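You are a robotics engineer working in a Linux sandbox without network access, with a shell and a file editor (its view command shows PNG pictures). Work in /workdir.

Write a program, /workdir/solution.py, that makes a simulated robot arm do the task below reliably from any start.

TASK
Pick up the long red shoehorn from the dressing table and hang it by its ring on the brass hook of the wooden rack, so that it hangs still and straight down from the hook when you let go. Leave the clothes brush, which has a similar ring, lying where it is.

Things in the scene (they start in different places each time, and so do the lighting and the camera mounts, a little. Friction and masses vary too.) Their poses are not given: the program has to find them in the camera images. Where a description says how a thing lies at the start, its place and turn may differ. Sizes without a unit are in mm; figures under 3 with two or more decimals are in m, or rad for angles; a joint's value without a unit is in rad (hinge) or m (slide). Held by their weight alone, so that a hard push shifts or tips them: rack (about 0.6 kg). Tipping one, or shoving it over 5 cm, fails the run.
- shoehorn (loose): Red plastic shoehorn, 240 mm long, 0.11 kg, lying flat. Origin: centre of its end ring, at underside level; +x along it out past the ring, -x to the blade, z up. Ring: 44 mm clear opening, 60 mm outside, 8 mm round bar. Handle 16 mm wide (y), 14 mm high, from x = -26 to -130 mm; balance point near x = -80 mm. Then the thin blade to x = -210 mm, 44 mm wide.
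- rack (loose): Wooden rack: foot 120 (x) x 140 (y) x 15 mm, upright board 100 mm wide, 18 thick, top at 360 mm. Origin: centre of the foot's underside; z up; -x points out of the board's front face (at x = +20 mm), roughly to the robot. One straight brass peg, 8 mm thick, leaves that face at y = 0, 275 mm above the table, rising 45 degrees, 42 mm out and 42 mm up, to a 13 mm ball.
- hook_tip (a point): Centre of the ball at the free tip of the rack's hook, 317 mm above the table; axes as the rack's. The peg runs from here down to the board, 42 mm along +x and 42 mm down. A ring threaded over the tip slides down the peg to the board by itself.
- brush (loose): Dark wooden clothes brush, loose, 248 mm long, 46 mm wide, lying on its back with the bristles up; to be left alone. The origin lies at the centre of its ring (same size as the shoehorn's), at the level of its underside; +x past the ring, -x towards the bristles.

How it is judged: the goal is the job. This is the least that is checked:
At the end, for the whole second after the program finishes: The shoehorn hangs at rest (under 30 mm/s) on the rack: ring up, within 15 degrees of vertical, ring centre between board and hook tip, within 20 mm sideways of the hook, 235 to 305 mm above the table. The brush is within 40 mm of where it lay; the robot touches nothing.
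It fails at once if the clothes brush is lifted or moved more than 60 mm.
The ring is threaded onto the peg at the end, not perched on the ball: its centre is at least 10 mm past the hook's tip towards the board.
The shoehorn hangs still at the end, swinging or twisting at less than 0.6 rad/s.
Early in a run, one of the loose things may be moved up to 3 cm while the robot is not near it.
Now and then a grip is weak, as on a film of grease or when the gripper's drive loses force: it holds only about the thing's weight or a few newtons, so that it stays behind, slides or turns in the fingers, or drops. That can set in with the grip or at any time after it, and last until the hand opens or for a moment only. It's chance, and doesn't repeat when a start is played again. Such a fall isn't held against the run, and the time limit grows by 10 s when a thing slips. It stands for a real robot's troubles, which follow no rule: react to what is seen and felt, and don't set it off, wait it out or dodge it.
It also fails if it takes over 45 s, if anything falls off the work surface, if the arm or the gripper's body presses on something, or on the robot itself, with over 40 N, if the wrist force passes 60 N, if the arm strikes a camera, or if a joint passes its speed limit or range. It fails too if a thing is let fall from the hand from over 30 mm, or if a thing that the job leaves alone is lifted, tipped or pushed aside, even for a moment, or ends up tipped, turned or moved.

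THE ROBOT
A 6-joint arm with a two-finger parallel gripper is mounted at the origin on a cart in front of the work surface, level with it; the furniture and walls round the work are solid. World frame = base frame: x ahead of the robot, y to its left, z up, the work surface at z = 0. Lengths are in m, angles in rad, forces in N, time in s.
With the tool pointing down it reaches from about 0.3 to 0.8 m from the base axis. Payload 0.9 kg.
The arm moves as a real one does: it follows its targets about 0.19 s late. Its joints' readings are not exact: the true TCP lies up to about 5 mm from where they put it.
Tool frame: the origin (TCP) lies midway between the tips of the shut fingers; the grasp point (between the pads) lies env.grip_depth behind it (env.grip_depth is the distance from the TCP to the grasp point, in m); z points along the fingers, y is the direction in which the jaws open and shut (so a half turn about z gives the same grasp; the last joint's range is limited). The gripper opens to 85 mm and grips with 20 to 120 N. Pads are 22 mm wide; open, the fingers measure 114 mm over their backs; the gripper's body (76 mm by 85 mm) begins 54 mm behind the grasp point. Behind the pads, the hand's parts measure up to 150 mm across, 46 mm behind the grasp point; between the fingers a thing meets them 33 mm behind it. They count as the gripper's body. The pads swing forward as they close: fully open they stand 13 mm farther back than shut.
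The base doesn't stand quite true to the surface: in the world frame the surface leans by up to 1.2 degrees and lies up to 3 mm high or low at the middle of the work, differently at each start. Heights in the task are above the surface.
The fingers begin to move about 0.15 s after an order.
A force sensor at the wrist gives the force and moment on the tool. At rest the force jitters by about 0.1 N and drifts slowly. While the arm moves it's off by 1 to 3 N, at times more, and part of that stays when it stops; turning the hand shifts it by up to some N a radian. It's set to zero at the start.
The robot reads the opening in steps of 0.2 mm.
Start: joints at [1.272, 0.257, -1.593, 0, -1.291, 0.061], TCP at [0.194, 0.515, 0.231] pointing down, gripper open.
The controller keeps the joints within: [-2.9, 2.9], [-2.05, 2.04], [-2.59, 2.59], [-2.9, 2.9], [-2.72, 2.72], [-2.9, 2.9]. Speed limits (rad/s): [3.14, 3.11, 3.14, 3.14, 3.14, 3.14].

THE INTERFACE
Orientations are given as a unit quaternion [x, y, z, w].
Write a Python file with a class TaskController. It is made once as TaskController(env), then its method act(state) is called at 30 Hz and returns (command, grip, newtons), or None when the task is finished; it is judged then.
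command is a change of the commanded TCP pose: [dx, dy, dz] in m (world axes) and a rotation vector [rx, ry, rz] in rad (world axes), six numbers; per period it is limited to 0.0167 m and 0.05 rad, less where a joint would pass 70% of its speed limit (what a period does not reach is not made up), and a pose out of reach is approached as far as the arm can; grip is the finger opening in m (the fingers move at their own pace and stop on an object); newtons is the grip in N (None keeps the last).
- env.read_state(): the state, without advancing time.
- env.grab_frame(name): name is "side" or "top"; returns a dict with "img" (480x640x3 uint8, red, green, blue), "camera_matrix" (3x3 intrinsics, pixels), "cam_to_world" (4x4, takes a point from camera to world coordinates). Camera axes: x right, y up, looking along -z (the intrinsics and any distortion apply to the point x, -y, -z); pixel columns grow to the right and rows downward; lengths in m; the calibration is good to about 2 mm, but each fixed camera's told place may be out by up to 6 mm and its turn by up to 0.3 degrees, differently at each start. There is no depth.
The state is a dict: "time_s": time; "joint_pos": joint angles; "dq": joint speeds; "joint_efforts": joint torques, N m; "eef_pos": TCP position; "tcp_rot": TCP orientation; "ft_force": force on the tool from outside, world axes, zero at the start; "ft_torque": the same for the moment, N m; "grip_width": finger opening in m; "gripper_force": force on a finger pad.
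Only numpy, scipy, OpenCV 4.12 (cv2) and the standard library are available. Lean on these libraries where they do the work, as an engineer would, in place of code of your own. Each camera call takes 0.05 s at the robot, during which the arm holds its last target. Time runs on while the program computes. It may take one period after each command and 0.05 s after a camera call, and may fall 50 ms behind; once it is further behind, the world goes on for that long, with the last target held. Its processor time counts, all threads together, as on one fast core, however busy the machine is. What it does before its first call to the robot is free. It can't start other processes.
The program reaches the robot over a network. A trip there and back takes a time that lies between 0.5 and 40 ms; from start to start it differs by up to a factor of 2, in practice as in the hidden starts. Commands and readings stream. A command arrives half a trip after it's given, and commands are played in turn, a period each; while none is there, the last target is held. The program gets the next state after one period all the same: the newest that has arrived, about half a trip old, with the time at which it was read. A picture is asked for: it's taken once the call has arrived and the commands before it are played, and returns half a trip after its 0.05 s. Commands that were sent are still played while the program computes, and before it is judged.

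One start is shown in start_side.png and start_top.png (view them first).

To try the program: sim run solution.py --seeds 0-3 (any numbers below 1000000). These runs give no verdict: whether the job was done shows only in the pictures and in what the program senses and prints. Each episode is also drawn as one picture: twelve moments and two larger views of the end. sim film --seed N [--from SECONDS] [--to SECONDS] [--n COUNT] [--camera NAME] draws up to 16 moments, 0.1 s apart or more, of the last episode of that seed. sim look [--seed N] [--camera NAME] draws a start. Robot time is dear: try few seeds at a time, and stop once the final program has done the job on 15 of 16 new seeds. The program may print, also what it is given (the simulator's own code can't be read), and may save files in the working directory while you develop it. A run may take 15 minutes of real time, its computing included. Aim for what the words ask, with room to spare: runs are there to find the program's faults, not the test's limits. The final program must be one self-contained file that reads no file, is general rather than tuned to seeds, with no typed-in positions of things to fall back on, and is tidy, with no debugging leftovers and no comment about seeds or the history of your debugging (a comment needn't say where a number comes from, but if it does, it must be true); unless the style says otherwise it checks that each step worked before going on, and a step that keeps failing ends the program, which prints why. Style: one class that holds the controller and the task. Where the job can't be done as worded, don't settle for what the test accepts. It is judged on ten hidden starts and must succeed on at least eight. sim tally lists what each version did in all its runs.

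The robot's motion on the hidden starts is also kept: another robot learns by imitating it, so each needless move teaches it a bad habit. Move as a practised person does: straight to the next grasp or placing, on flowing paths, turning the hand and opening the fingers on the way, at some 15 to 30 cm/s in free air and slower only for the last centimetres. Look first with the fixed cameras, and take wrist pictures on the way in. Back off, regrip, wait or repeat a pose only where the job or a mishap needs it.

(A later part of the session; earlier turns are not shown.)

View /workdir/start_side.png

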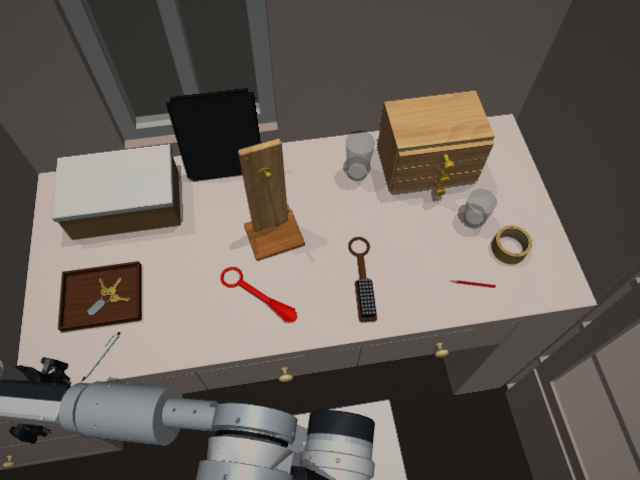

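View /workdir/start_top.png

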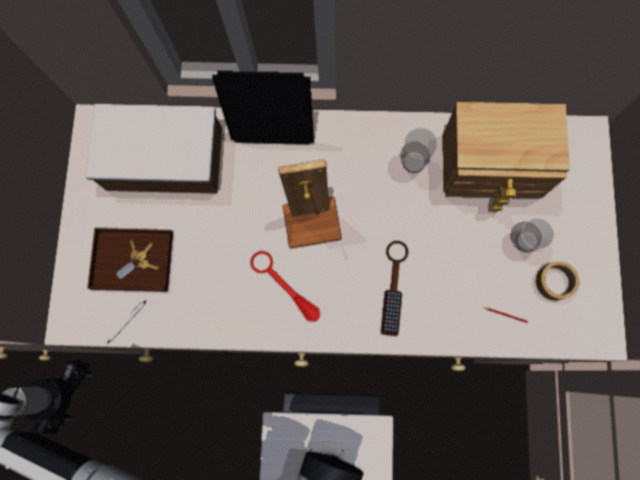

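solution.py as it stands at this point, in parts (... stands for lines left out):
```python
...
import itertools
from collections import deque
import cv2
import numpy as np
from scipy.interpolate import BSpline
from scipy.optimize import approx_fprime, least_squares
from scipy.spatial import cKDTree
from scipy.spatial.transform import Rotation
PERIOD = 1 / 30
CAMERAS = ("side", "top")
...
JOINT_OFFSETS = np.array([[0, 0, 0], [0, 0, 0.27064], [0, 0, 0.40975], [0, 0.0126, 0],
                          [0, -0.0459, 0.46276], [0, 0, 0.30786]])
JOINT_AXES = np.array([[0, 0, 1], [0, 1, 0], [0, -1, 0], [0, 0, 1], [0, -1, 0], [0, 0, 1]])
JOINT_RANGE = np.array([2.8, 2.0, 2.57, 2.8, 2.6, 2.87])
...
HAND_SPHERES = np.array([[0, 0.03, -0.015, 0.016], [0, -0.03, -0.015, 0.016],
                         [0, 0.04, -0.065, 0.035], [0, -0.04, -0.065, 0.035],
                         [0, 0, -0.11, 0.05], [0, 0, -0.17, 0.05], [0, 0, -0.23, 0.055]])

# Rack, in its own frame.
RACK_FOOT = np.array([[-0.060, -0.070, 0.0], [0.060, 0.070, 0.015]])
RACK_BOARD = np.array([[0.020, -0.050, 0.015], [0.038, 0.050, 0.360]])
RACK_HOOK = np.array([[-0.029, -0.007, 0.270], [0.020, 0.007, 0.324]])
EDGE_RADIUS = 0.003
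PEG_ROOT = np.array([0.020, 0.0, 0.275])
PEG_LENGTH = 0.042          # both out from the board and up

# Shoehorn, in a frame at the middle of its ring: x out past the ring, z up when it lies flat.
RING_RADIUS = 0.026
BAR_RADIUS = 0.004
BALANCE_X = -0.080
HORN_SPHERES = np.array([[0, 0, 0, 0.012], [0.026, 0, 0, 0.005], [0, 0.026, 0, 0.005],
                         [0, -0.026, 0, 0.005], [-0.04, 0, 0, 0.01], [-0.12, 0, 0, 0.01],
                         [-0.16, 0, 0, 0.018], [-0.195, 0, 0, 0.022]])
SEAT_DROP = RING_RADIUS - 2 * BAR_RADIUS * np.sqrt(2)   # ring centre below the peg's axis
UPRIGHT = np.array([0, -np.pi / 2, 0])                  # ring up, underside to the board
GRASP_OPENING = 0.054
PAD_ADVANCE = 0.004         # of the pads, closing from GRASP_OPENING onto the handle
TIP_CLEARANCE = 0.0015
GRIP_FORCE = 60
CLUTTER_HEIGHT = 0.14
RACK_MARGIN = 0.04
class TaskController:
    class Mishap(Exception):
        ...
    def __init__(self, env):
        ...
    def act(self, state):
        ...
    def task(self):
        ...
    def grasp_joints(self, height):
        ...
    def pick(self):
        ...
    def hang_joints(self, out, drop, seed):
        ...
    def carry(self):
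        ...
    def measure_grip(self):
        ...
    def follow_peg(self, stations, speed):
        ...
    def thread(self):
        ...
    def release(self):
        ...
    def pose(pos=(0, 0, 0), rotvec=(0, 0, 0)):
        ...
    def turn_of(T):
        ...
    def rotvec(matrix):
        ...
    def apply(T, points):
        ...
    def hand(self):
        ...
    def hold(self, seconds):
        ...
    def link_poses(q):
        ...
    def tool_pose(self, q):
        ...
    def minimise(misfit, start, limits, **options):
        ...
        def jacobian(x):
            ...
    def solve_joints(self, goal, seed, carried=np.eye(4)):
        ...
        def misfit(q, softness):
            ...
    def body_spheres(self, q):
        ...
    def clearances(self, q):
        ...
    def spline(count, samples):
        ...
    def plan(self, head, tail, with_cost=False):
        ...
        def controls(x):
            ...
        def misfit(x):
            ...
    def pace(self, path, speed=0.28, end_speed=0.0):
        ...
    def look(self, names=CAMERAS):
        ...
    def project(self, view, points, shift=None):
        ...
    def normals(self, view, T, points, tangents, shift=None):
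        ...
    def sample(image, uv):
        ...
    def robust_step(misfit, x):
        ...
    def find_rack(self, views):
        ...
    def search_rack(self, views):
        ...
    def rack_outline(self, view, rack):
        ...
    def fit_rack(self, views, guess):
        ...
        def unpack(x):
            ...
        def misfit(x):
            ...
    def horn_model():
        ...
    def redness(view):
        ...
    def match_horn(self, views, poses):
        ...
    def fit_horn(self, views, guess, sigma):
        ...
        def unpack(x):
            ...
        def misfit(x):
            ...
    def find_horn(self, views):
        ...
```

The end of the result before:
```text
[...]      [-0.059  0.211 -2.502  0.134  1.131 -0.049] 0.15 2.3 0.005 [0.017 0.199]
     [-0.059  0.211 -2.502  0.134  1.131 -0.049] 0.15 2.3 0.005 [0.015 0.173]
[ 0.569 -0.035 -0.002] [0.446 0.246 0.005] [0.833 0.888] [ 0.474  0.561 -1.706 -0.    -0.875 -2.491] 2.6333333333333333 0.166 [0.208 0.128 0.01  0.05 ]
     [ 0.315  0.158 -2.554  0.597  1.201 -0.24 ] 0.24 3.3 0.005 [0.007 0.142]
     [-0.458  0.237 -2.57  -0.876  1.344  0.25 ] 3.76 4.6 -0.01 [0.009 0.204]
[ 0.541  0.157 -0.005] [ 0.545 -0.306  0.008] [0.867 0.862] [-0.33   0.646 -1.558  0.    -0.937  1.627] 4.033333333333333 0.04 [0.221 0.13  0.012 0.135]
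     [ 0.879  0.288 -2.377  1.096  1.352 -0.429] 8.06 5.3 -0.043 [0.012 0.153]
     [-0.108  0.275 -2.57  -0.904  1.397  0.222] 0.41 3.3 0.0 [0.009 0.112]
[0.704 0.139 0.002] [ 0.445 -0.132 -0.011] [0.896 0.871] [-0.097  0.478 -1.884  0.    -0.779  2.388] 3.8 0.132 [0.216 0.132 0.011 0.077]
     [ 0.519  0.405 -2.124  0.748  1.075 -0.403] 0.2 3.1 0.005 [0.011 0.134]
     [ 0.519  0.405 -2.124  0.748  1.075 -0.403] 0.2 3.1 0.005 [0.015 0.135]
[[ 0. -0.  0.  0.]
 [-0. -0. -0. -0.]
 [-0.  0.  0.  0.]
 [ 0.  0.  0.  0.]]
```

```bash
cd /workdir; sed -i 's/^EDGE_RADIUS = 0.003/EDGE_RADIUS = 0.004/' solution.py; mkdir -p logs; cat > wrap.txt <<'E'

import pickle as _pk, time as _tm
np.set_printoptions(precision=4, suppress=True, linewidth=170)
_Base = TaskController
class TaskController(_Base):
    def __init__(s, env):
        super().__init__(env); s._log=[]; s._views=[]; s._after=None
    def look(s, *a, **k):
        v=super().look(*a, **k); s._views.append((s.state,[dict(w) for w in v],s.rack,s.shifts,s.horn,s.held)); return v
    def act(s, st):
        if s._after is None:
            t=_tm.process_time()
            try: c=super().act(st)
            except Exception:
                import traceback; print(traceback.format_exc()); c=None
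            s._log.append((st,c,s.target.copy(),_tm.process_time()-t))
            if c is not None: return c
            s._after=len(s._views); s._end=st['time_s']
            for k in range(10): s.look(("side",))
            s.look()
        name='%d'%(abs(s._views[0][1][0]['cam_to_world'][0,3])*1e7)
        _pk.dump(dict(log=s._log,views=s._views,after=s._after),open('/workdir/logs/%s.pk'%name,'wb'))
        print('LOG',name,'end %.1f'%s._end)
        return None
E
cat > go.sh <<'E'
cat solution.py wrap.txt > dev.py; sim run dev.py --seeds $1
E
sh go.sh 0-1
```

```text
seed 0: ran (15.96 s, 0.37 s of it while the program computed)
  peaks (forces smoothed over 0.04 s; joint_speed as a share of its limit): {'wrist_N': 23.42, 'joint_speed': 0.39}
  printed:
    rack [ 0.7157  0.0233 -0.0024] [ 0.0093  0.0052 -0.2478] [np.float64(0.9811320754716981), np.float64(0.9433962264150944)]
    horn [ 0.5786 -0.0289  0.0054] [-0.0005  0.0009  1.6759] [0.8852 0.8782]
    rack [ 0.7164  0.023  -0.0029] [ 0.009   0.0049 -0.2472] [np.float64(0.7924528301886793), np.float64(0.8018867924528302)]
    8.6083 held [ 0.0753 -0.003  -0.0037] [3.1385 0.027  0.0213] ring [-0.0672  0.0019  0.0427]
    rack [ 0.7191  0.0231 -0.0044] [ 0.0087  0.0015 -0.2454] [np.float64(0.8867924528301887), np.float64(0.7924528301886793)]
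    10.6417 held [ 0.0726 -0.0041 -0.0021] [3.1362 0.0367 0.0259] ring [-0.0138  0.0006  0.0104]
    LOG 1413695 end 13.9
seed 1: ran (18.18 s, 0.5 s of it while the program computed)
  peaks (forces smoothed over 0.04 s; joint_speed as a share of its limit): {'wrist_N': 23.35, 'joint_speed': 0.44}
  printed:
    rack [ 0.5586  0.0538 -0.0022] [0.0015 0.019  0.2205] [np.float64(0.9528301886792453), np.float64(0.9906542056074766)]
    horn [ 0.5375 -0.3244  0.0018] [0.0001 0.001  0.6651] [0.8799 0.8848]
    rack [ 0.5585  0.054  -0.0019] [0.001  0.018  0.2151] [np.float64(0.7924528301886793), np.float64(0.8878504672897196)]
    9.8083 held [ 0.0596 -0.0024 -0.0015] [-3.1385  0.0223 -0.0278] ring [-0.0674 -0.007   0.0247]
    rack [ 0.5604  0.054  -0.0035] [0.0027 0.0182 0.223 ] [np.float64(0.7641509433962265), np.float64(0.8130841121495327)]
    12.2417 held [ 0.054  -0.0023  0.    ] [-3.137   0.0232 -0.0359] ring [-0.0143 -0.0011  0.009 ]
    LOG 1018601 end 16.1
seed 0 drawn, picture: /workdir/pics/film_17_0.png
seed 1 drawn, picture: /workdir/pics/film_17_1.png
2 run
```

View /workdir/pics/film_17_1.png

```bash
cd /workdir; cat > show.py <<'E'
import sys,pickle,numpy as np,cv2,solution as S
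np.set_printoptions(precision=4,suppress=True,linewidth=190)
d=pickle.load(open('logs/%s.pk'%sys.argv[1],'rb'));c=S.TaskController(None)
t0,t1,k=float(sys.argv[2]),float(sys.argv[3]),int(sys.argv[4])
for st,cm,T,cpu in d['log'][::k]:
    if t0<=st['time_s']<=t1:
        c.state=st;H=c.hand()
        print('%.2f'%st['time_s'],st['eef_pos'],((T[:3,3]-H[:3,3])*1e3).round(1),np.degrees(c.rotvec(T[:3,:3]@H[:3,:3].T)).round(1),st['joint_pos'].round(2),st['ft_force'].round(2),'%.1f %.0f'%(st['grip_width']*1e3,st['gripper_force']))
E
cat > crops.py <<'E'
import sys,pickle,numpy as np,cv2,solution as S
rows=[]
for n in sys.argv[1:]:
    d=pickle.load(open('logs/%s.pk'%n,'rb'));c=S.TaskController(None)
    rack=d['views'][-1][2];c.shifts=d['views'][-1][3];row=[]
    for st,vs,*_ in [v for v in d['views'] if len(v[1])==2][-3:]:
        for w in vs:
            o=np.maximum(c.project(w,c.apply(rack,np.array([0,0,.22]))).astype(int)-[40,50],0)
            row.append(cv2.resize(w['img'][o[1]:o[1]+120,o[0]:o[0]+80,::-1],None,fx=4,fy=4,interpolation=cv2.INTER_CUBIC))
    rows.append(np.hstack(row))
cv2.imwrite('z.png',np.vstack(rows))
E
python3 crops.py 1413695 1018601; python3 show.py 1018601 4.6 17 3
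```

View /workdir/z.png

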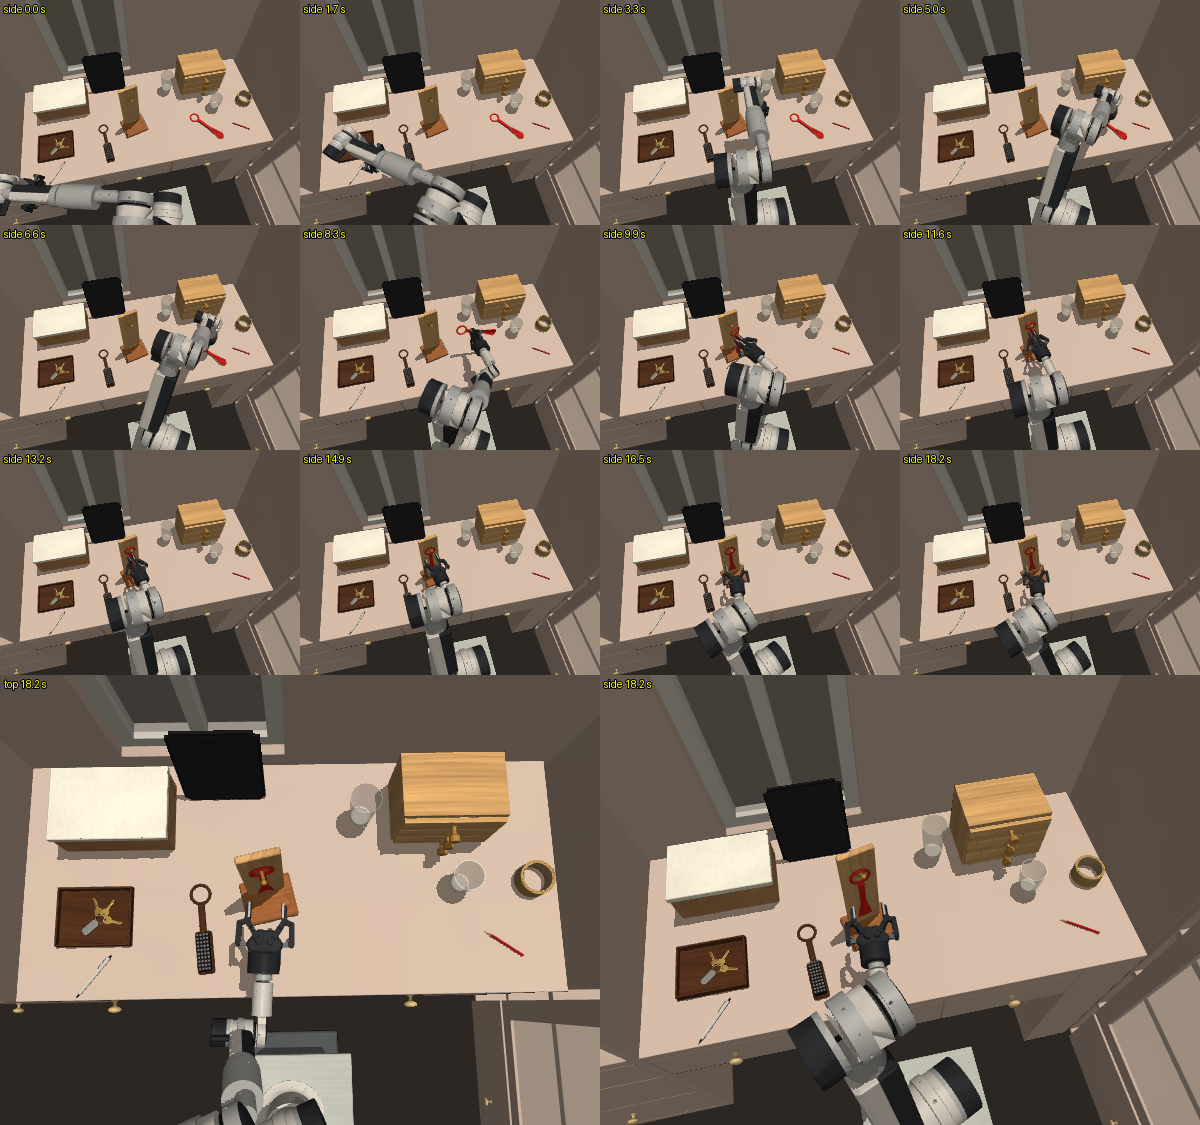

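```text
4.68 [ 0.4728 -0.3708  0.0225] [  1.7  -3.1 -13.2] [-0.2 -0.2  0.1] [-0.61  0.6  -1.62  0.   -0.93 -1.27] [ 0.09 -0.67 -0.64] 54.0 0
4.78 [ 0.4736 -0.3722  0.0157] [ 1.  -1.6 -8.4] [-0.1 -0.1  0. ] [-0.61  0.61 -1.61  0.   -0.92 -1.28] [-0.14 -0.23 -0.29] 54.0 0
4.88 [ 0.4743 -0.3728  0.0119] [ 0.2 -1.1 -6.7] [-0.1  0.  -0. ] [-0.61  0.62 -1.61  0.   -0.91 -1.28] [-0.09 -0.2   0.11] 54.0 0
4.98 [ 0.4747 -0.3731  0.0093] [-0.2 -0.7 -6.1] [-0.   0.1 -0. ] [-0.61  0.62 -1.61  0.   -0.9  -1.28] [-0.49 -0.49  0.39] 54.0 0
5.08 [ 0.4749 -0.3733  0.007 ] [-0.4 -0.5 -5.8] [-0.   0.1 -0. ] [-0.61  0.63 -1.61  0.   -0.9  -1.28] [-0.45  0.32  0.1 ] 54.0 0
5.18 [ 0.475  -0.3736  0.0048] [-0.5 -0.3 -5.6] [-0.   0.1 -0. ] [-0.61  0.63 -1.61  0.   -0.9  -1.28] [-0.19  0.15  0.52] 54.0 0
5.28 [ 0.4752 -0.3737  0.0027] [-0.6 -0.1 -5.5] [-0.   0.1 -0. ] [-0.61  0.63 -1.61  0.   -0.89 -1.28] [-0.34  0.   -0.12] 54.0 0
5.38 [ 0.4753 -0.3739  0.0008] [-0.8  0.1 -5.5] [ 0.   0.1 -0. ] [-0.61  0.64 -1.61  0.   -0.89 -1.28] [-0.36 -0.14 -0.04] 54.0 0
5.48 [ 0.4755 -0.3741 -0.0012] [-0.9  0.3 -5.6] [ 0.   0.1 -0. ] [-0.61  0.64 -1.61  0.   -0.88 -1.28] [-0.28  0.12  0.09] 54.0 0
5.58 [ 0.4755 -0.3741 -0.0021] [-1.   0.3  5.5] [ 0.   0.1 -0. ] [-0.61  0.64 -1.61  0.   -0.88 -1.28] [-2.46  3.03 23.44] 54.0 12
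5.68 [ 0.4755 -0.3741 -0.0021] [-1.   0.3  5.5] [ 0.   0.1 -0. ] [-0.61  0.64 -1.61  0.   -0.88 -1.28] [-1.31  1.87 17.36] 54.0 9
5.78 [ 0.4743 -0.3728 -0.0013] [ 0.2 -1.   4.7] [-0.2 -0.1  0. ] [-0.61  0.64 -1.61  0.   -0.89 -1.28] [-5.52 11.9  17.76] 49.5 9
5.88 [ 0.4733 -0.3715  0.0006] [ 1.2 -2.3  2.8] [-0.4 -0.2  0.1] [-0.61  0.64 -1.61  0.   -0.9  -1.28] [-7.04  8.4  17.31] 34.7 8
5.98 [ 0.4735 -0.3717  0.0016] [ 1.  -2.2  1.8] [-0.4 -0.2  0.1] [-0.61  0.64 -1.61  0.   -0.9  -1.28] [-6.8   7.68 19.04] 19.7 10
6.08 [ 0.4736 -0.3717  0.0019] [ 0.9 -2.1  1.5] [-0.4 -0.2  0.1] [-0.61  0.64 -1.61  0.   -0.9  -1.28] [-5.09  6.04 15.22] 14.4 62
6.18 [ 0.4736 -0.3717  0.0019] [ 0.9 -2.1  1.5] [-0.4 -0.2  0.1] [-0.61  0.64 -1.61  0.   -0.9  -1.28] [-5.19  6.02 15.35] 14.4 62
6.35 [ 0.4736 -0.3717  0.0019] [ 1.  -2.1  3. ] [-0.4 -0.2  0.1] [-0.61  0.64 -1.61  0.   -0.9  -1.28] [-5.19  5.95 15.2 ] 14.4 62
6.45 [ 0.4736 -0.3718  0.0019] [ 1.3 -2.3  9.8] [-0.4 -0.2  0.1] [-0.61  0.64 -1.61  0.   -0.9  -1.28] [-5.11  5.91 14.77] 14.4 62
6.55 [ 0.4739 -0.3719  0.0025] [ 1.8 -2.1 23.3] [-0.7 -0.3  0.3] [-0.61  0.63 -1.61  0.   -0.9  -1.28] [-0.35  0.59 -1.65] 14.3 59
6.65 [ 0.4739 -0.3723  0.0083] [ 3.4 -1.  38.9] [-2.1 -1.   1.1] [-0.61  0.62 -1.61  0.   -0.91 -1.28] [-0.38 -0.27 -2.12] 14.3 59
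6.75 [ 0.475  -0.3749  0.0236] [ 6.3  4.3 47.9] [-5.6 -3.   3.3] [-0.61  0.6  -1.61 -0.   -0.92 -1.28] [ 0.13 -0.46 -1.3 ] 14.3 59
6.85 [ 0.4772 -0.3761  0.0446] [10.8  9.8 41.9] [-9.2 -5.7  5.9] [-0.6   0.55 -1.63 -0.02 -0.91 -1.27] [-0.53  0.09 -1.81] 14.3 59
6.95 [ 0.4813 -0.375   0.0655] [14.5 14.5 31.1] [-10.3  -7.5   7.6] [-0.58  0.49 -1.69 -0.07 -0.86 -1.26] [-1.82 -0.06 -0.17] 14.3 59
7.05 [ 0.4874 -0.3714  0.0825] [16.6 18.5 23.6] [-9.8 -8.6  8.5] [-0.55  0.42 -1.76 -0.12 -0.76 -1.24] [ 0.53  0.09 -0.79] 14.3 59
7.15 [ 0.4945 -0.3662  0.095 ] [17.7 22.9 21. ] [-8.8 -9.5  9.1] [-0.53  0.36 -1.85 -0.19 -0.64 -1.22] [-0.58  1.71 -0.52] 14.3 59
7.25 [ 0.5023 -0.3593  0.1054] [17.9 28.4 20.8] [ -7.4 -10.2   9.4] [-0.51  0.3  -1.94 -0.26 -0.51 -1.2 ] [-0.31 -0.21 -1.15] 14.3 59
7.35 [ 0.5106 -0.3505  0.1157] [16.9 34.9 21. ] [ -5.6 -10.7   9.6] [-0.49  0.25 -2.02 -0.33 -0.38 -1.18] [-1.64 -0.51 -0.45] 14.3 59
7.45 [ 0.5188 -0.3388  0.126 ] [14.6 41.3 21.4] [ -3.7 -11.    9.5] [-0.49  0.2  -2.1  -0.4  -0.24 -1.16] [ 0.28 -0.07  0.68] 14.3 59
7.55 [ 0.5253 -0.325   0.1356] [12.3 48.  22.7] [ -1.9 -11.5   9.7] [-0.48  0.17 -2.17 -0.44 -0.11 -1.15] [-1.48 -1.03 -0.87] 14.3 59
7.65 [ 0.5321 -0.311   0.1457] [ 8.2 56.1 23.5] [  0.5 -12.    9.8] [-0.49  0.14 -2.22 -0.54  0.01 -1.09] [-0.65 -0.92 -0.52] 14.3 59
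7.75 [ 0.5366 -0.293   0.1556] [ 4.9 61.6 24.2] [  2.8 -11.8   9.5] [-0.5   0.11 -2.28 -0.64  0.13 -1.02] [-0.96 -1.34  0.24] 14.3 59
7.85 [ 0.5397 -0.2718  0.166 ] [ 1.7 64.4 24. ] [  4.8 -11.2   8.9] [-0.52  0.09 -2.34 -0.72  0.26 -0.96] [-1.48  0.96 -1.01] 14.3 59
7.95 [ 0.5414 -0.2487  0.1764] [-1.3 65.5 23.8] [  6.7 -10.4   8.3] [-0.54  0.07 -2.38 -0.8   0.39 -0.9 ] [ 0.7   0.49 -0.05] 14.3 59
8.05 [ 0.5416 -0.2246  0.1865] [-3.8 65.6 23.7] [ 8.4 -9.5  7.8] [-0.56  0.05 -2.42 -0.86  0.5  -0.84] [-1.41  1.24 -1.99] 14.3 59
8.15 [ 0.5406 -0.2001  0.1965] [-5.7 65.3 22.9] [10.1 -8.5  7.2] [-0.58  0.04 -2.45 -0.92  0.62 -0.77] [ 0.1  -1.07 -0.84] 14.3 59
8.25 [ 0.5386 -0.1757  0.2063] [-6.5 64.5 20.9] [12.  -7.1  6.4] [-0.59  0.04 -2.48 -0.97  0.72 -0.7 ] [-1.63  0.25 -1.05] 14.3 59
8.35 [ 0.536  -0.1514  0.2155] [-6.3 62.9 17.9] [13.7 -5.5  5.6] [-0.6   0.04 -2.5  -1.02  0.82 -0.62] [-1.38  0.2  -1.19] 14.3 59
8.45 [ 0.5334 -0.1277  0.2254] [-5.8 60.4 12.6] [15.1 -3.6  4.8] [-0.61  0.04 -2.51 -1.06  0.91 -0.54] [ 0.4   0.02 -1.03] 14.3 59
8.55 [ 0.5307 -0.1057  0.2326] [-4.7 58.2  8.8] [16.  -2.   4.1] [-0.61  0.05 -2.53 -1.08  0.98 -0.45] [-1.01  0.66 -1.06] 14.3 59
8.65 [ 0.5282 -0.0855  0.2374] [-3.6 56.5  6.2] [16.4 -0.5  3.6] [-0.6   0.06 -2.53 -1.1   1.05 -0.35] [-1.06  0.06 -1.1 ] 14.3 59
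8.75 [ 0.5264 -0.0655  0.2409] [-2.8 53.9  3.8] [16.5  0.8  3. ] [-0.59  0.08 -2.54 -1.11  1.11 -0.25] [ 0.02 -0.29 -1.21] 14.3 59
8.85 [ 0.5251 -0.0466  0.2433] [-2.3 51.6  1.6] [16.5  2.   2.5] [-0.57  0.1  -2.54 -1.11  1.16 -0.15] [-0.16 -1.11 -1.08] 14.3 59
8.95 [ 0.5238 -0.0282  0.2444] [-1.7 48.4 -0.2] [16.1  2.9  1.9] [-0.55  0.12 -2.55 -1.11  1.21 -0.05] [-1.03 -0.19 -1.85] 14.3 59
9.05 [ 0.5226 -0.0106  0.2445] [-1.1 42.8 -1.3] [14.4  3.2  1.2] [-0.53  0.15 -2.55 -1.11  1.24  0.05] [ 0.58 -0.23 -1.97] 14.3 59
9.15 [0.5219 0.0046 0.244 ] [-0.7 35.4 -1.8] [11.4  2.7  0.4] [-0.5   0.17 -2.55 -1.1   1.28  0.15] [-0.32  0.07 -0.84] 14.3 59
9.25 [0.5212 0.0171 0.2429] [-0.2 26.6 -1.3] [ 7.7  1.5 -0.4] [-0.48  0.19 -2.55 -1.09  1.3   0.23] [ 0.24  0.3  -1.15] 14.3 59
9.35 [0.5207 0.0259 0.2418] [ 0.3 18.7 -0.3] [ 4.3  0.2 -1.1] [-0.46  0.21 -2.55 -1.08  1.32  0.28] [-0.67 -0.36 -1.62] 14.3 59
9.45 [0.5203 0.0308 0.2412] [ 0.6 13.8  0.3] [ 2.2 -0.7 -1.5] [-0.45  0.21 -2.55 -1.08  1.33  0.31] [-0.55  0.34 -1.74] 14.3 59
9.55 [0.5199 0.0331 0.2407] [ 1.  11.4  0.8] [ 1.1 -1.2 -1.7] [-0.45  0.22 -2.55 -1.08  1.34  0.33] [-0.14  0.31 -1.42] 14.3 59
9.65 [0.5194 0.0344 0.2398] [ 1.6 10.1  1.8] [ 0.6 -1.5 -1.8] [-0.44  0.22 -2.55 -1.07  1.34  0.33] [-0.24 -0.3  -1.56] 14.3 59
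9.95 [0.5188 0.0358 0.2386] [2.2 8.8 3. ] [ 0.2 -1.7 -1.9] [-0.44  0.23 -2.55 -1.07  1.34  0.34] [-0.59 -0.17 -1.68] 14.3 59
10.05 [0.5187 0.0359 0.2385] [2.7 9.  3.8] [ 0.2 -1.8 -2. ] [-0.44  0.23 -2.55 -1.07  1.34  0.34] [-0.41 -0.08 -1.5 ] 14.3 59
10.15 [0.5188 0.036  0.2385] [ 3.9 10.   5.7] [ 0.3 -2.  -2.4] [-0.44  0.23 -2.55 -1.07  1.34  0.34] [-0.39 -0.27 -1.42] 14.3 59
10.25 [0.5193 0.0363 0.2389] [ 5.6 11.4  8.7] [ 0.4 -2.4 -2.9] [-0.44  0.23 -2.55 -1.06  1.34  0.34] [-0.3  -0.35 -1.53] 14.3 59
10.35 [0.5204 0.0373 0.24  ] [ 7.7 12.7 12.1] [ 0.5 -2.7 -3.6] [-0.43  0.22 -2.55 -1.04  1.34  0.33] [-0.29 -0.59 -1.79] 14.3 59
10.45 [0.5225 0.0389 0.2431] [ 9.5 13.7 13.4] [ 0.6 -2.9 -4.3] [-0.41  0.22 -2.56 -1.01  1.34  0.33] [-0.41 -0.16 -1.07] 14.3 59
10.55 [0.5256 0.041  0.2473] [11.2 13.8 11.9] [ 0.7 -2.8 -5. ] [-0.38  0.21 -2.56 -0.97  1.33  0.32] [-0.5  -0.77 -2.15] 14.3 59
10.65 [0.5294 0.0433 0.2514] [12.7 12.7  7.4] [ 0.5 -2.4 -5.5] [-0.35  0.2  -2.56 -0.91  1.32  0.31] [-0.36 -0.27 -1.9 ] 14.3 59
10.75 [0.534  0.0455 0.2541] [13.2 11.4  2.9] [ 0.2 -2.  -5.8] [-0.31  0.2  -2.57 -0.84  1.31  0.3 ] [-0.48  0.13 -1.93] 14.3 59
10.85 [0.539  0.0471 0.2546] [12.7 10.5  0.5] [ 0.1 -1.8 -6. ] [-0.26  0.2  -2.57 -0.77  1.3   0.28] [-0.98  0.62 -1.2 ] 14.3 59
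10.95 [0.5439 0.0482 0.2551] [11.7  9.9 -1.8] [ 0.  -1.6 -6.1] [-0.22  0.2  -2.57 -0.69  1.29  0.26] [-0.17  0.41 -1.03] 14.3 59
11.05 [0.5483 0.049  0.2547] [10.7  9.5 -3.4] [ 0.  -1.5 -6.2] [-0.18  0.2  -2.57 -0.61  1.27  0.23] [-0.95 -0.07 -0.92] 14.3 59
11.15 [0.5518 0.0496 0.2526] [10.   9.3 -3.8] [-0.1 -1.4 -6.2] [-0.13  0.2  -2.57 -0.53  1.26  0.21] [-0.2  -0.17 -1.85] 14.3 59
11.25 [0.5546 0.0501 0.2497] [ 9.9  9.4 -4.5] [-0.2 -1.4 -6.2] [-0.09  0.21 -2.57 -0.45  1.26  0.18] [-0.1   0.1  -1.26] 14.3 59
11.35 [0.5568 0.0506 0.2462] [10.5  9.8 -6. ] [-0.3 -1.3 -6. ] [-0.05  0.22 -2.57 -0.37  1.25  0.15] [-0.36  0.62 -1.68] 14.3 59
11.45 [0.5595 0.0512 0.2428] [10.6 10.  -7.5] [-0.4 -1.2 -5.1] [-0.    0.23 -2.56 -0.3   1.25  0.13] [-0.46 -0.44 -1.71] 14.3 59
11.55 [0.5623 0.0523 0.2383] [10.1  9.4 -6.4] [-0.5 -1.3 -3.9] [ 0.03  0.24 -2.56 -0.23  1.25  0.11] [-0.72 -0.22 -0.93] 14.3 59
11.65 [0.5648 0.0534 0.2325] [ 8.9  8.5 -2.4] [-0.4 -1.7 -3. ] [ 0.06  0.26 -2.55 -0.18  1.25  0.09] [-0.68 -0.41 -1.57] 14.3 59
11.75 [0.5672 0.0539 0.2286] [6.9 8.1 0.9] [-0.4 -1.8 -2.4] [ 0.07  0.27 -2.54 -0.16  1.25  0.08] [-0.51  0.04 -1.67] 14.3 59
11.85 [0.5695 0.0537 0.2269] [4.7 8.4 2.6] [-0.4 -1.8 -2.2] [ 0.08  0.28 -2.54 -0.15  1.25  0.08] [-0.77 -0.19 -1.25] 14.3 59
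11.95 [0.5708 0.0533 0.2262] [3.4 8.7 3.3] [-0.4 -1.7 -2. ] [ 0.08  0.29 -2.53 -0.14  1.26  0.07] [-0.44 -0.21 -1.52] 14.3 59
12.05 [0.5713 0.0532 0.2262] [2.9 8.9 3.2] [-0.4 -1.7 -1.9] [ 0.08  0.29 -2.53 -0.14  1.26  0.07] [-0.44 -0.18 -1.59] 14.3 59
12.28 [0.5718 0.0533 0.2264] [2.5 8.8 3.1] [-0.4 -1.6 -1.9] [ 0.08  0.29 -2.53 -0.14  1.26  0.07] [-0.55 -0.09 -1.64] 14.3 59
12.38 [0.5718 0.0534 0.2263] [2.9 8.8 2.8] [-0.4 -1.6 -1.9] [ 0.08  0.29 -2.53 -0.14  1.26  0.07] [-0.62 -0.18 -1.62] 14.3 59
12.47 [0.572  0.0535 0.2263] [4.  9.2 1.7] [-0.6 -1.7 -1.8] [ 0.08  0.29 -2.53 -0.14  1.26  0.07] [-0.74 -0.1  -1.43] 14.3 59
12.57 [0.5725 0.0535 0.226 ] [ 5.4  9.6 -0.3] [-0.7 -1.7 -1.7] [ 0.08  0.3  -2.53 -0.14  1.26  0.07] [-0.66  0.07 -1.13] 14.3 59
12.68 [0.5738 0.0537 0.225 ] [ 5.9  9.9 -2.2] [-0.7 -1.7 -1.7] [ 0.08  0.3  -2.53 -0.14  1.26  0.07] [-0.66  0.24 -0.83] 14.3 59
12.78 [0.5754 0.0541 0.2228] [ 5.4  9.7 -2.4] [-0.6 -1.7 -1.7] [ 0.08  0.31 -2.52 -0.14  1.27  0.07] [-0.8  -0.2  -1.17] 14.3 59
12.88 [0.577  0.0549 0.2199] [ 4.4  9.  -0.8] [-0.5 -1.7 -1.9] [ 0.08  0.33 -2.51 -0.15  1.28  0.06] [-0.31  0.03 -1.72] 14.3 59
12.97 [0.5781 0.0553 0.2174] [3.4 8.6 1.4] [-0.4 -1.7 -1.9] [ 0.08  0.34 -2.51 -0.15  1.28  0.06] [-0.26 -0.04 -1.41] 14.3 59
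13.07 [0.5787 0.0556 0.2161] [2.8 8.4 2.1] [-0.4 -1.7 -1.9] [ 0.08  0.34 -2.51 -0.15  1.29  0.06] [-0.6   0.22 -1.52] 14.3 59
13.18 [0.579  0.0557 0.2157] [2.5 8.3 1.5] [-0.4 -1.7 -2. ] [ 0.08  0.35 -2.51 -0.15  1.29  0.06] [-0.61  0.04 -1.46] 14.3 59
13.28 [0.5791 0.0557 0.2153] [2.4 8.2 0.9] [-0.4 -1.6 -2. ] [ 0.08  0.35 -2.51 -0.15  1.29  0.06] [-0.48  0.09 -1.46] 14.3 59
13.38 [0.5791 0.0558 0.2143] [2.3 8.2 0.8] [-0.4 -1.6 -2. ] [ 0.08  0.35 -2.51 -0.15  1.3   0.06] [-0.46  0.21 -1.4 ] 14.3 59
13.47 [0.5791 0.0558 0.2132] [2.3 8.2 0.9] [-0.4 -1.6 -2. ] [ 0.08  0.36 -2.51 -0.15  1.3   0.06] [-0.71 -0.08 -1.36] 14.3 59
13.57 [0.5791 0.0559 0.2122] [2.3 8.1 1. ] [-0.4 -1.6 -2. ] [ 0.08  0.36 -2.51 -0.15  1.3   0.06] [-0.57 -0.06 -1.46] 14.3 59
13.68 [0.5791 0.0559 0.2112] [2.3 8.1 1. ] [-0.4 -1.6 -2. ] [ 0.08  0.36 -2.51 -0.15  1.31  0.06] [-0.45 -0.12 -1.53] 14.3 59
13.78 [0.5791 0.0559 0.2102] [2.3 8.  1. ] [-0.4 -1.6 -2. ] [ 0.08  0.37 -2.5  -0.15  1.31  0.06] [-0.35  0.05 -1.71] 14.3 59
13.88 [0.5791 0.056  0.2092] [2.3 8.  1. ] [-0.4 -1.6 -2. ] [ 0.08  0.37 -2.5  -0.15  1.31  0.06] [-0.32 -0.01 -1.6 ] 14.3 59
13.97 [0.5793 0.056  0.2085] [2.2 8.  0.6] [-0.4 -1.6 -2. ] [ 0.08  0.38 -2.5  -0.15  1.32  0.06] [ 0.39  0.05 -0.35] 14.3 59
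14.07 [0.5795 0.0561 0.208 ] [2.  7.9 3.1] [-0.4 -1.5 -2. ] [ 0.08  0.38 -2.5  -0.15  1.32  0.06] [1.22 0.18 0.98] 14.3 59
14.18 [0.5795 0.0561 0.2078] [1.9 7.9 3.4] [-0.4 -1.5 -2. ] [ 0.08  0.38 -2.5  -0.15  1.32  0.06] [1.46 0.12 0.7 ] 14.3 59
14.28 [0.5795 0.0561 0.2077] [2.  7.9 3.4] [-0.4 -1.5 -2. ] [ 0.08  0.38 -2.5  -0.15  1.32  0.06] [-0.91 -0.06 -0.73] 16.9 0
14.38 [0.5795 0.0561 0.2074] [1.9 7.9 3.8] [-0.4 -1.6 -2. ] [ 0.08  0.38 -2.5  -0.15  1.32  0.06] [-0.7   0.1  -0.34] 19.2 0
14.47 [0.5795 0.056  0.207 ] [1.9 7.9 4.1] [-0.3 -1.7 -2. ] [ 0.08  0.38 -2.5  -0.15  1.32  0.06] [-0.78  0.26 -0.83] 21.3 0
14.57 [0.5796 0.0558 0.2074] [1.9 8.1 3.7] [-0.3 -1.6 -2. ] [ 0.08  0.38 -2.5  -0.15  1.32  0.06] [-0.69  0.28 -0.63] 23.4 0
14.68 [0.5797 0.0557 0.208 ] [1.8 8.2 3.2] [-0.3 -1.6 -2. ] [ 0.08  0.38 -2.5  -0.15  1.32  0.06] [-0.42  0.13 -0.72] 25.5 0
14.78 [0.5797 0.0557 0.2083] [1.7 8.3 2.8] [-0.3 -1.6 -2. ] [ 0.08  0.38 -2.5  -0.15  1.32  0.06] [-0.48  0.07 -0.76] 35.6 0
14.88 [0.5798 0.0557 0.2085] [1.7 8.3 2.7] [-0.3 -1.6 -2. ] [ 0.08  0.38 -2.5  -0.15  1.32  0.06] [-0.49  0.08 -0.62] 50.5 0
14.97 [0.5797 0.0557 0.2085] [0.6 8.1 2.9] [-0.3 -1.6 -2. ] [ 0.08  0.38 -2.5  -0.15  1.32  0.06] [-0.4   0.07 -0.47] 65.1 0
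15.07 [0.5792 0.0556 0.2082] [-3.2  7.3  4. ] [-0.3 -1.6 -2.2] [ 0.08  0.38 -2.5  -0.15  1.32  0.06] [-0.27  0.05 -0.58] 70.0 0
15.18 [0.5776 0.0552 0.2079] [-9.8  6.3  6.7] [-0.3 -1.9 -3.5] [ 0.08  0.37 -2.51 -0.15  1.32  0.06] [-0.22  0.12 -0.86] 70.0 0
15.28 [0.5736 0.0518 0.2079] [-15.5   7.7   9.6] [-0.3 -2.4 -6.1] [ 0.08  0.37 -2.52 -0.13  1.32  0.05] [-0.36  0.27 -1.28] 70.0 0
15.38 [0.5667 0.0487 0.2101] [-18.4   8.7   8.3] [-0.3 -2.3 -8.3] [ 0.11  0.35 -2.53 -0.07  1.32  0.04] [ 0.57 -1.15 -1.07] 70.0 0
15.47 [0.5583 0.0468 0.2128] [-19.2   8.9   4.5] [-0.4 -1.7 -8.8] [ 0.16  0.34 -2.55  0.04  1.33  0.01] [-0.35 -0.67 -0.12] 70.0 0
15.57 [0.5493 0.0461 0.2142] [-17.    8.5   1.5] [-0.5 -1.3 -7.8] [ 0.23  0.32 -2.56  0.17  1.33 -0.02] [-1.13  0.05 -0.74] 70.0 0
15.68 [0.5406 0.0459 0.2139] [-11.6   8.2   0.9] [-0.6 -1.2 -6. ] [ 0.3   0.32 -2.57  0.29  1.33 -0.05] [-1.15  0.59 -0.94] 70.0 0
15.78 [0.5335 0.0458 0.2126] [-5.4  8.2  1.8] [-0.7 -1.3 -4.1] [ 0.35  0.31 -2.57  0.38  1.33 -0.07] [-0.66  0.41 -1.71] 70.0 0
15.88 [0.5291 0.0455 0.2115] [-1.   8.5  2.9] [-0.8 -1.5 -2.9] [ 0.38  0.31 -2.57  0.43  1.34 -0.08] [-0.98 -0.03 -0.7 ] 70.0 0
15.97 [0.5271 0.0449 0.2111] [1.  9.1 3.4] [-0.8 -1.5 -2.3] [ 0.39  0.31 -2.57  0.45  1.34 -0.09] [-0.66 -0.09 -0.56] 70.0 0
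16.07 [0.5263 0.0445 0.211 ] [1.8 9.5 3.4] [-0.8 -1.5 -2. ] [ 0.4   0.31 -2.57  0.46  1.34 -0.09] [-0.78 -0.16 -0.76] 70.0 0
```

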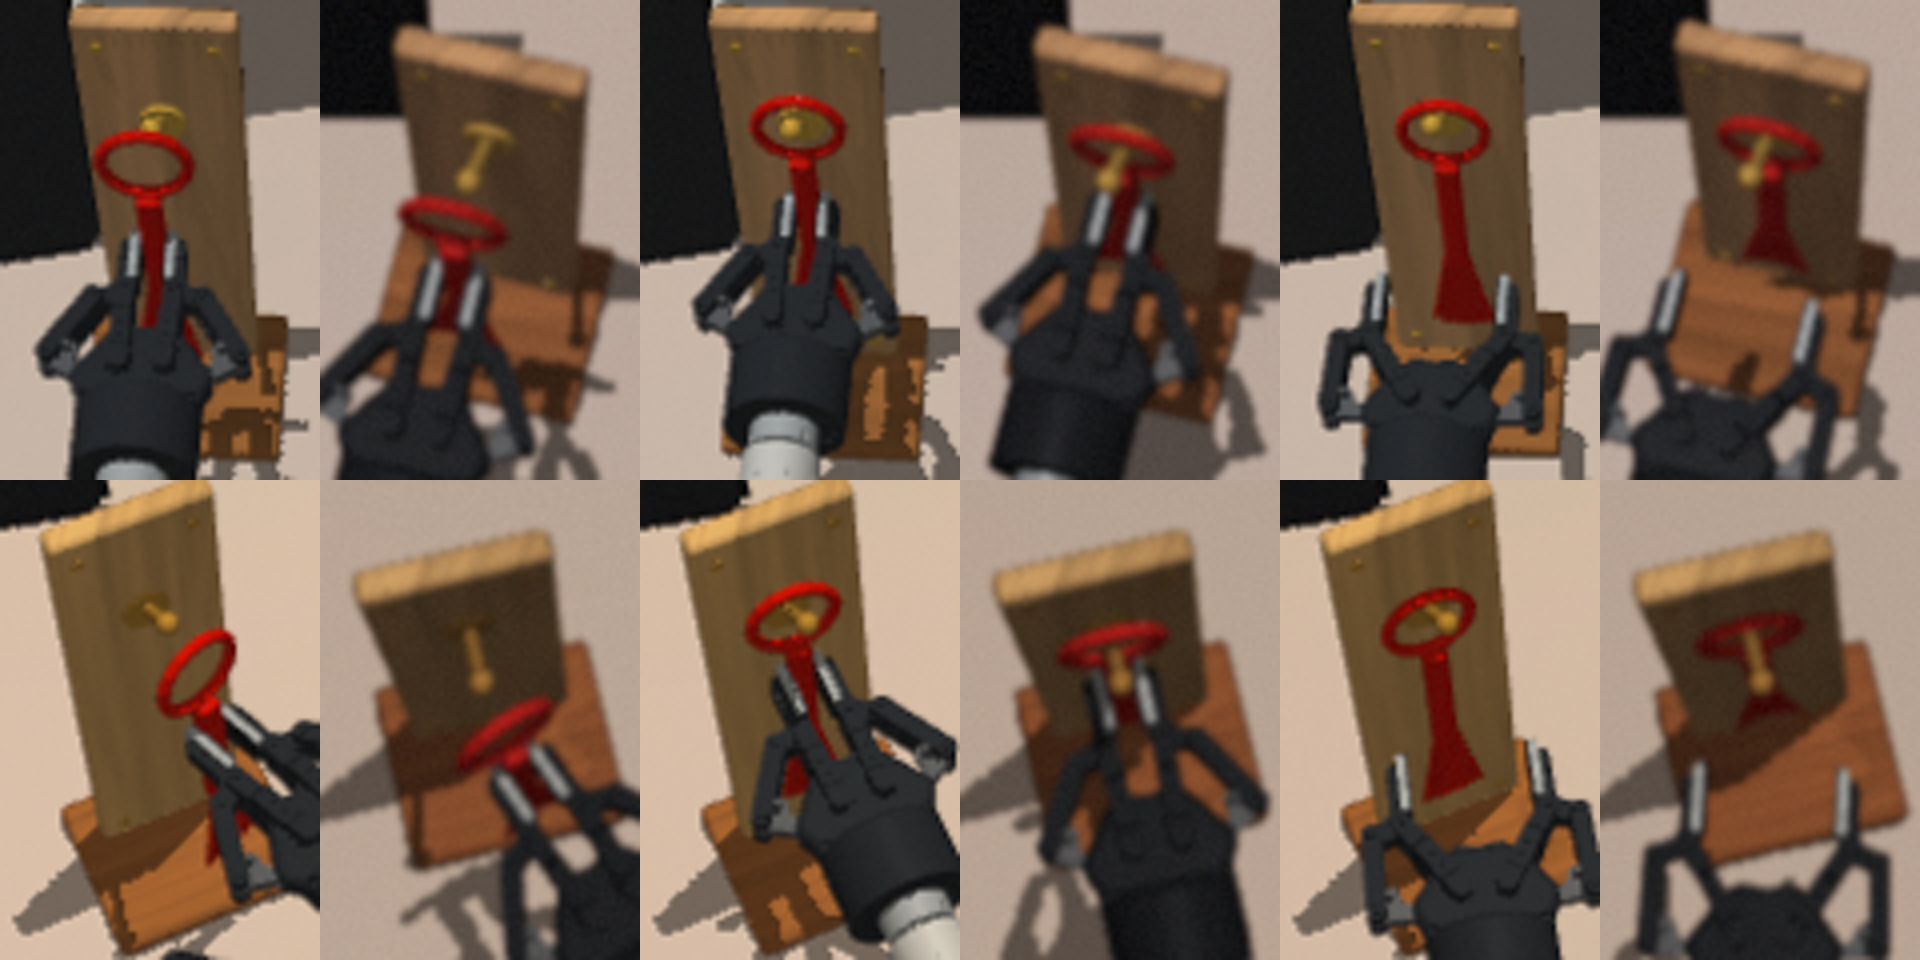

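```bash
cd /workdir; sim film --seed 1 --from 2.5 --to 8.5 --n 12 --camera top; cat > lag.py <<'E'
import sys,pickle,numpy as np,cv2,solution as S
np.set_printoptions(precision=2,suppress=True,linewidth=190)
for n in ('1413695','1018601'):
    d=pickle.load(open('logs/%s.pk'%n,'rb'));c=S.TaskController(None);L=d['log'][3:110]
    t=np.array([l[0]['time_s'] for l in L]);q=np.array([l[0]['joint_pos'] for l in L]);dq=np.array([l[0]['dq'] for l in L]);P=np.array([l[2][:3,3] for l in L])
    res=[]
    for tau in np.arange(0,.26,.02):
        p=c.tool_pose(q+tau*dq)[:,:3,3]
        for dl in np.arange(0,.3,.01):
            e=np.linalg.norm(p-np.array([np.interp(t-dl,t,P[:,i]) for i in range(3)]).T,axis=1);res.append((np.sqrt((e**2).mean())*1e3,e.max()*1e3,tau,dl))
    print(np.array(sorted(res)[:5]))
    print('cpu',[(round(l[0]['time_s'],1),round(l[3],2)) for l in d['log'] if l[3]>.03])
    st,vs,rack,sh,horn,held=d['views'][-1];c.shifts=sh
    g=rack@c.pose(S.PEG_ROOT+[-.005,0,-.01],S.UPRIGHT)
    for st,vs,*_ in d['views'][d['after']:]:
        h=np.linalg.inv(rack)@c.fit_horn(vs,g,[.003,.005,.002,.02,.01,.1])
        print('%.2f'%st['time_s'],(h[:3,3]-S.PEG_ROOT)*1e3,np.degrees(h[:3,0]))
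E
python3 lag.py
```

```text
picture: /workdir/pics/part_0_1.png
[[2.49 3.88 0.1  0.14]
 [2.57 3.83 0.12 0.12]
 [2.57 3.95 0.08 0.16]
 [2.71 4.06 0.06 0.18]
 [2.87 4.14 0.04 0.2 ]]
cpu [(0.0, 0.82), (5.5, 0.28), (8.5, 0.37), (10.5, 0.18)]
13.94 [-3.16 -0.63 -6.43] [ 0.14  0.24 57.3 ]
14.01 [-3.19 -0.59 -6.46] [ 0.16  0.25 57.3 ]
14.07 [-3.18 -0.52 -6.44] [ 0.16  0.28 57.29]
14.13 [-3.15 -0.61 -6.4 ] [ 0.15  0.24 57.3 ]
14.20 [-3.19 -0.56 -6.46] [ 0.19  0.29 57.29]
14.27 [-3.19 -0.6  -6.46] [ 0.16  0.2  57.3 ]
14.32 [-3.19 -0.54 -6.42] [ 0.16  0.29 57.29]
14.39 [-3.16 -0.62 -6.43] [ 0.14  0.25 57.3 ]
14.46 [-3.15 -0.68 -6.46] [ 0.14  0.21 57.3 ]
14.53 [-3.16 -0.62 -6.43] [ 0.14  0.25 57.3 ]
14.65 [-2.15 -0.3  -7.55] [ 0.6   0.18 57.29]
[[2.58 3.89 0.08 0.15]
 [2.59 3.7  0.06 0.17]
 [2.61 4.21 0.04 0.19]
 [2.63 4.52 0.02 0.21]
 [2.64 4.69 0.   0.23]]
cpu [(0.0, 0.9), (6.2, 0.36), (9.7, 0.29), (12.1, 0.17)]
16.21 [-4.89 -0.63 -9.62] [ 0.18 -0.05 57.3 ]
16.27 [-4.89 -0.71 -9.56] [ 0.2  -0.06 57.3 ]
16.32 [-4.89 -0.44 -9.57] [ 0.17  0.07 57.3 ]
16.39 [-4.9  -0.68 -9.6 ] [ 0.18 -0.09 57.3 ]
16.45 [-4.87 -0.59 -9.53] [ 0.19 -0.05 57.3 ]
16.51 [-4.87 -0.46 -9.54] [ 0.18  0.02 57.3 ]
16.57 [-4.86 -0.62 -9.57] [ 0.19 -0.03 57.3 ]
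16.63 [-4.89 -0.69 -9.56] [ 0.2  -0.02 57.3 ]
16.69 [-4.89 -0.57 -9.56] [ 0.19 -0.01 57.3 ]
16.76 [-4.9 -0.7 -9.6] [ 0.18 -0.05 57.3 ]
16.88 [ -4.11  -0.49 -10.41] [ 0.16  0.01 57.3 ]
```

View /workdir/pics/part_0_1.png

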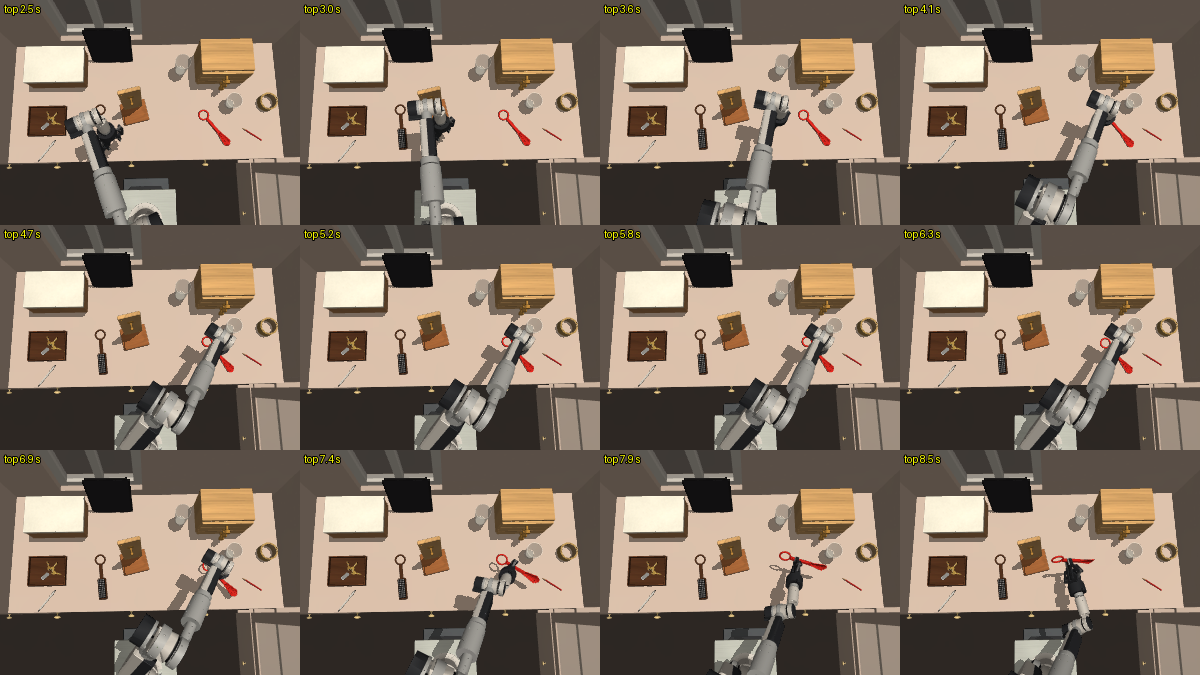

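```bash
cd /workdir; cat > idle.py <<'E'
import numpy as np, cv2, pickle
class TaskController:
    def __init__(s, env): s.env=env; s.prev=None; s.k=0
    def act(s, st):
        if s.k%6==0:
            f=s.env.grab_frame('top'); im=cv2.GaussianBlur(f['img'],(0,0),1.5).astype(int)
            if s.prev is not None:
                m=np.abs(im-s.prev).max(2)>30
                if m.sum()>15: print('t=%.2f'%st['time_s'],m.sum(),np.argwhere(m).mean(0).round(),s.prev[m].mean(0).round())
            else:
                pickle.dump(dict(top=f,side=s.env.grab_frame('side'),st=st),open('/workdir/data/c9%d.pk'%(abs(f['cam_to_world'][0,3])*1e6),'wb'))
            s.prev=im
        s.k+=1
        return None if st['time_s']>6 else (np.zeros(6),0.085,None)
E
sim run idle.py --seeds 14-25 | grep -v -e peaks -e drawn
```

```text
seed 14: ran (7.33 s)
seed 15: ran (7.34 s)
seed 16: ran (7.34 s)
seed 17: ran (7.32 s)
seed 18: ran (7.33 s)
seed 19: ran (7.34 s)
seed 20: ran (7.34 s)
seed 21: ran (7.32 s)
seed 22: ran (7.33 s)
seed 23: ran (7.32 s)
seed 24: ran (7.36 s, 0.08 s of it while the program computed)
seed 25: ran (7.34 s)
12 run
```

```bash
cd /workdir; cat > tri.py <<'E'
import pickle,glob,numpy as np,solution as S
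np.set_printoptions(precision=3,suppress=True,linewidth=170)
d=pickle.load(open(glob.glob('data/c01*')[0],'rb'))
def ray(v,uv):
    T=v['cam_to_world'];r=T[:3,:3]@(np.linalg.inv(v['camera_matrix'])@[*uv,1]*[1,-1,-1]);return T[:3,3],r/np.linalg.norm(r)
for n,a,b in [('box',(457,95),(375,108)),('box',(572,165),(488,138)),('box',(457,163),(386,155)),('knob',(512,186),(443,165)),('gl1',(412,143),(352,150)),('gl2',(519,238),(463,213)),('tissue',(212,165),(178,203)),('bangle',(556,272),(505,239))]:
    A=0;B=0
    for v,uv in((d['top'],a),(d['side'],b)):
        o,r=ray(v,uv);M=np.eye(3)-np.outer(r,r);A=A+M;B=B+M@o
    print(n,np.linalg.solve(A,B))
S.print=lambda *a:None
for f in sorted(glob.glob('data/c*.pk')):
    d=pickle.load(open(f,'rb'));c=S.TaskController(None);views=[dict(d[n],name=n) for n in S.CAMERAS]
    c.find_rack(views);c.find_horn(views);g=c.apply(c.horn,np.array([-.08,0,0]))
    print(c.rack[:2,3],round(np.degrees(c.rotvec(c.rack[:3,:3])[2])),g,round(np.degrees(c.rotvec(c.horn[:3,:3])[2])),c.apply(np.linalg.inv(c.rack),g))
E
python3 tri.py
```

```text
box [ 0.914 -0.298  0.156]
box [ 0.727 -0.556  0.177]
box [ 0.742 -0.287  0.157]
knob [ 0.688 -0.424  0.144]
gl1 [ 0.803 -0.198  0.127]
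gl2 [ 0.58  -0.46   0.058]
tissue [0.775 0.303 0.055]
bangle [ 0.502 -0.561  0.014]
[0.559 0.054] 13 [ 0.475 -0.374  0.002] 38 [-0.176 -0.399  0.002]
[0.716 0.023] -14 [ 0.587 -0.108  0.005] 96 [-0.092 -0.159  0.009]
[0.705 0.022] 2 [ 0.41 -0.25  0.  ] -84 [-0.305 -0.261  0.007]
[0.706 0.068] -12 [ 0.442 -0.172  0.005] -152 [-0.207 -0.29   0.009]
[0.613 0.127] -8 [ 0.531 -0.357  0.003] 135 [-0.012 -0.491  0.014]
[ 0.59  -0.029] 0 [0.448 0.291 0.005] -153 [-0.143  0.319  0.006]
[ 0.617 -0.075] -8 [ 0.523 -0.272  0.004] 19 [-0.065 -0.208  0.009]
[0.618 0.015] -11 [0.477 0.1   0.01 ] 65 [-0.155  0.056  0.006]
[ 0.685 -0.024] 8 [0.467 0.264 0.004] -15 [-0.175  0.316  0.006]
[0.636 0.098] 6 [0.486 0.225 0.006] -127 [-0.136  0.141  0.008]
[ 0.611 -0.11 ] -10 [ 0.412 -0.215  0.008] -41 [-0.178 -0.139  0.005]
[ 0.568 -0.034] -14 [0.524 0.232 0.006] 170 [-0.106  0.248  0.007]
[0.54  0.156] -10 [ 0.574 -0.232  0.01 ] -112 [ 0.1   -0.377  0.01 ]
[0.707 0.138] -7 [ 0.512 -0.085 -0.02 ] -142 [-0.168 -0.244 -0.024]
[0.694 0.085] -4 [0.426 0.218 0.003] -96 [-0.276  0.116  0.008]
[0.638 0.028] 11 [0.551 0.158 0.003] -167 [-0.062  0.144  0.006]
[0.707 0.059] -13 [0.452 0.369 0.002] -32 [-0.316  0.248  0.004]
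[ 0.682 -0.052] -12 [ 0.497 -0.176  0.004] 125 [-0.157 -0.159  0.005]
[0.623 0.076] -13 [0.48  0.173 0.004] 99 [-0.161  0.062  0.006]
[ 0.696 -0.112] -4 [ 0.508 -0.27   0.008] 86 [-0.175 -0.172  0.007]
[0.647 0.092] 0 [ 0.54  -0.308  0.001] -32 [-0.109 -0.399  0.01 ]
[0.6   0.001] 1 [ 0.494  0.232 -0.   ] 103 [-0.101  0.232  0.007]
[ 0.663 -0.074] -3 [0.462 0.293 0.005] -2 [-0.218  0.358  0.001]
[ 0.623 -0.123] -3 [ 0.466 -0.405  0.005] -62 [-0.139 -0.291  0.   ]
[ 0.674 -0.009] 4 [0.541 0.276 0.006] 123 [-0.113  0.293  0.007]
[0.68  0.027] -12 [0.486 0.283 0.011] -126 [-0.244  0.208  0.015]
```

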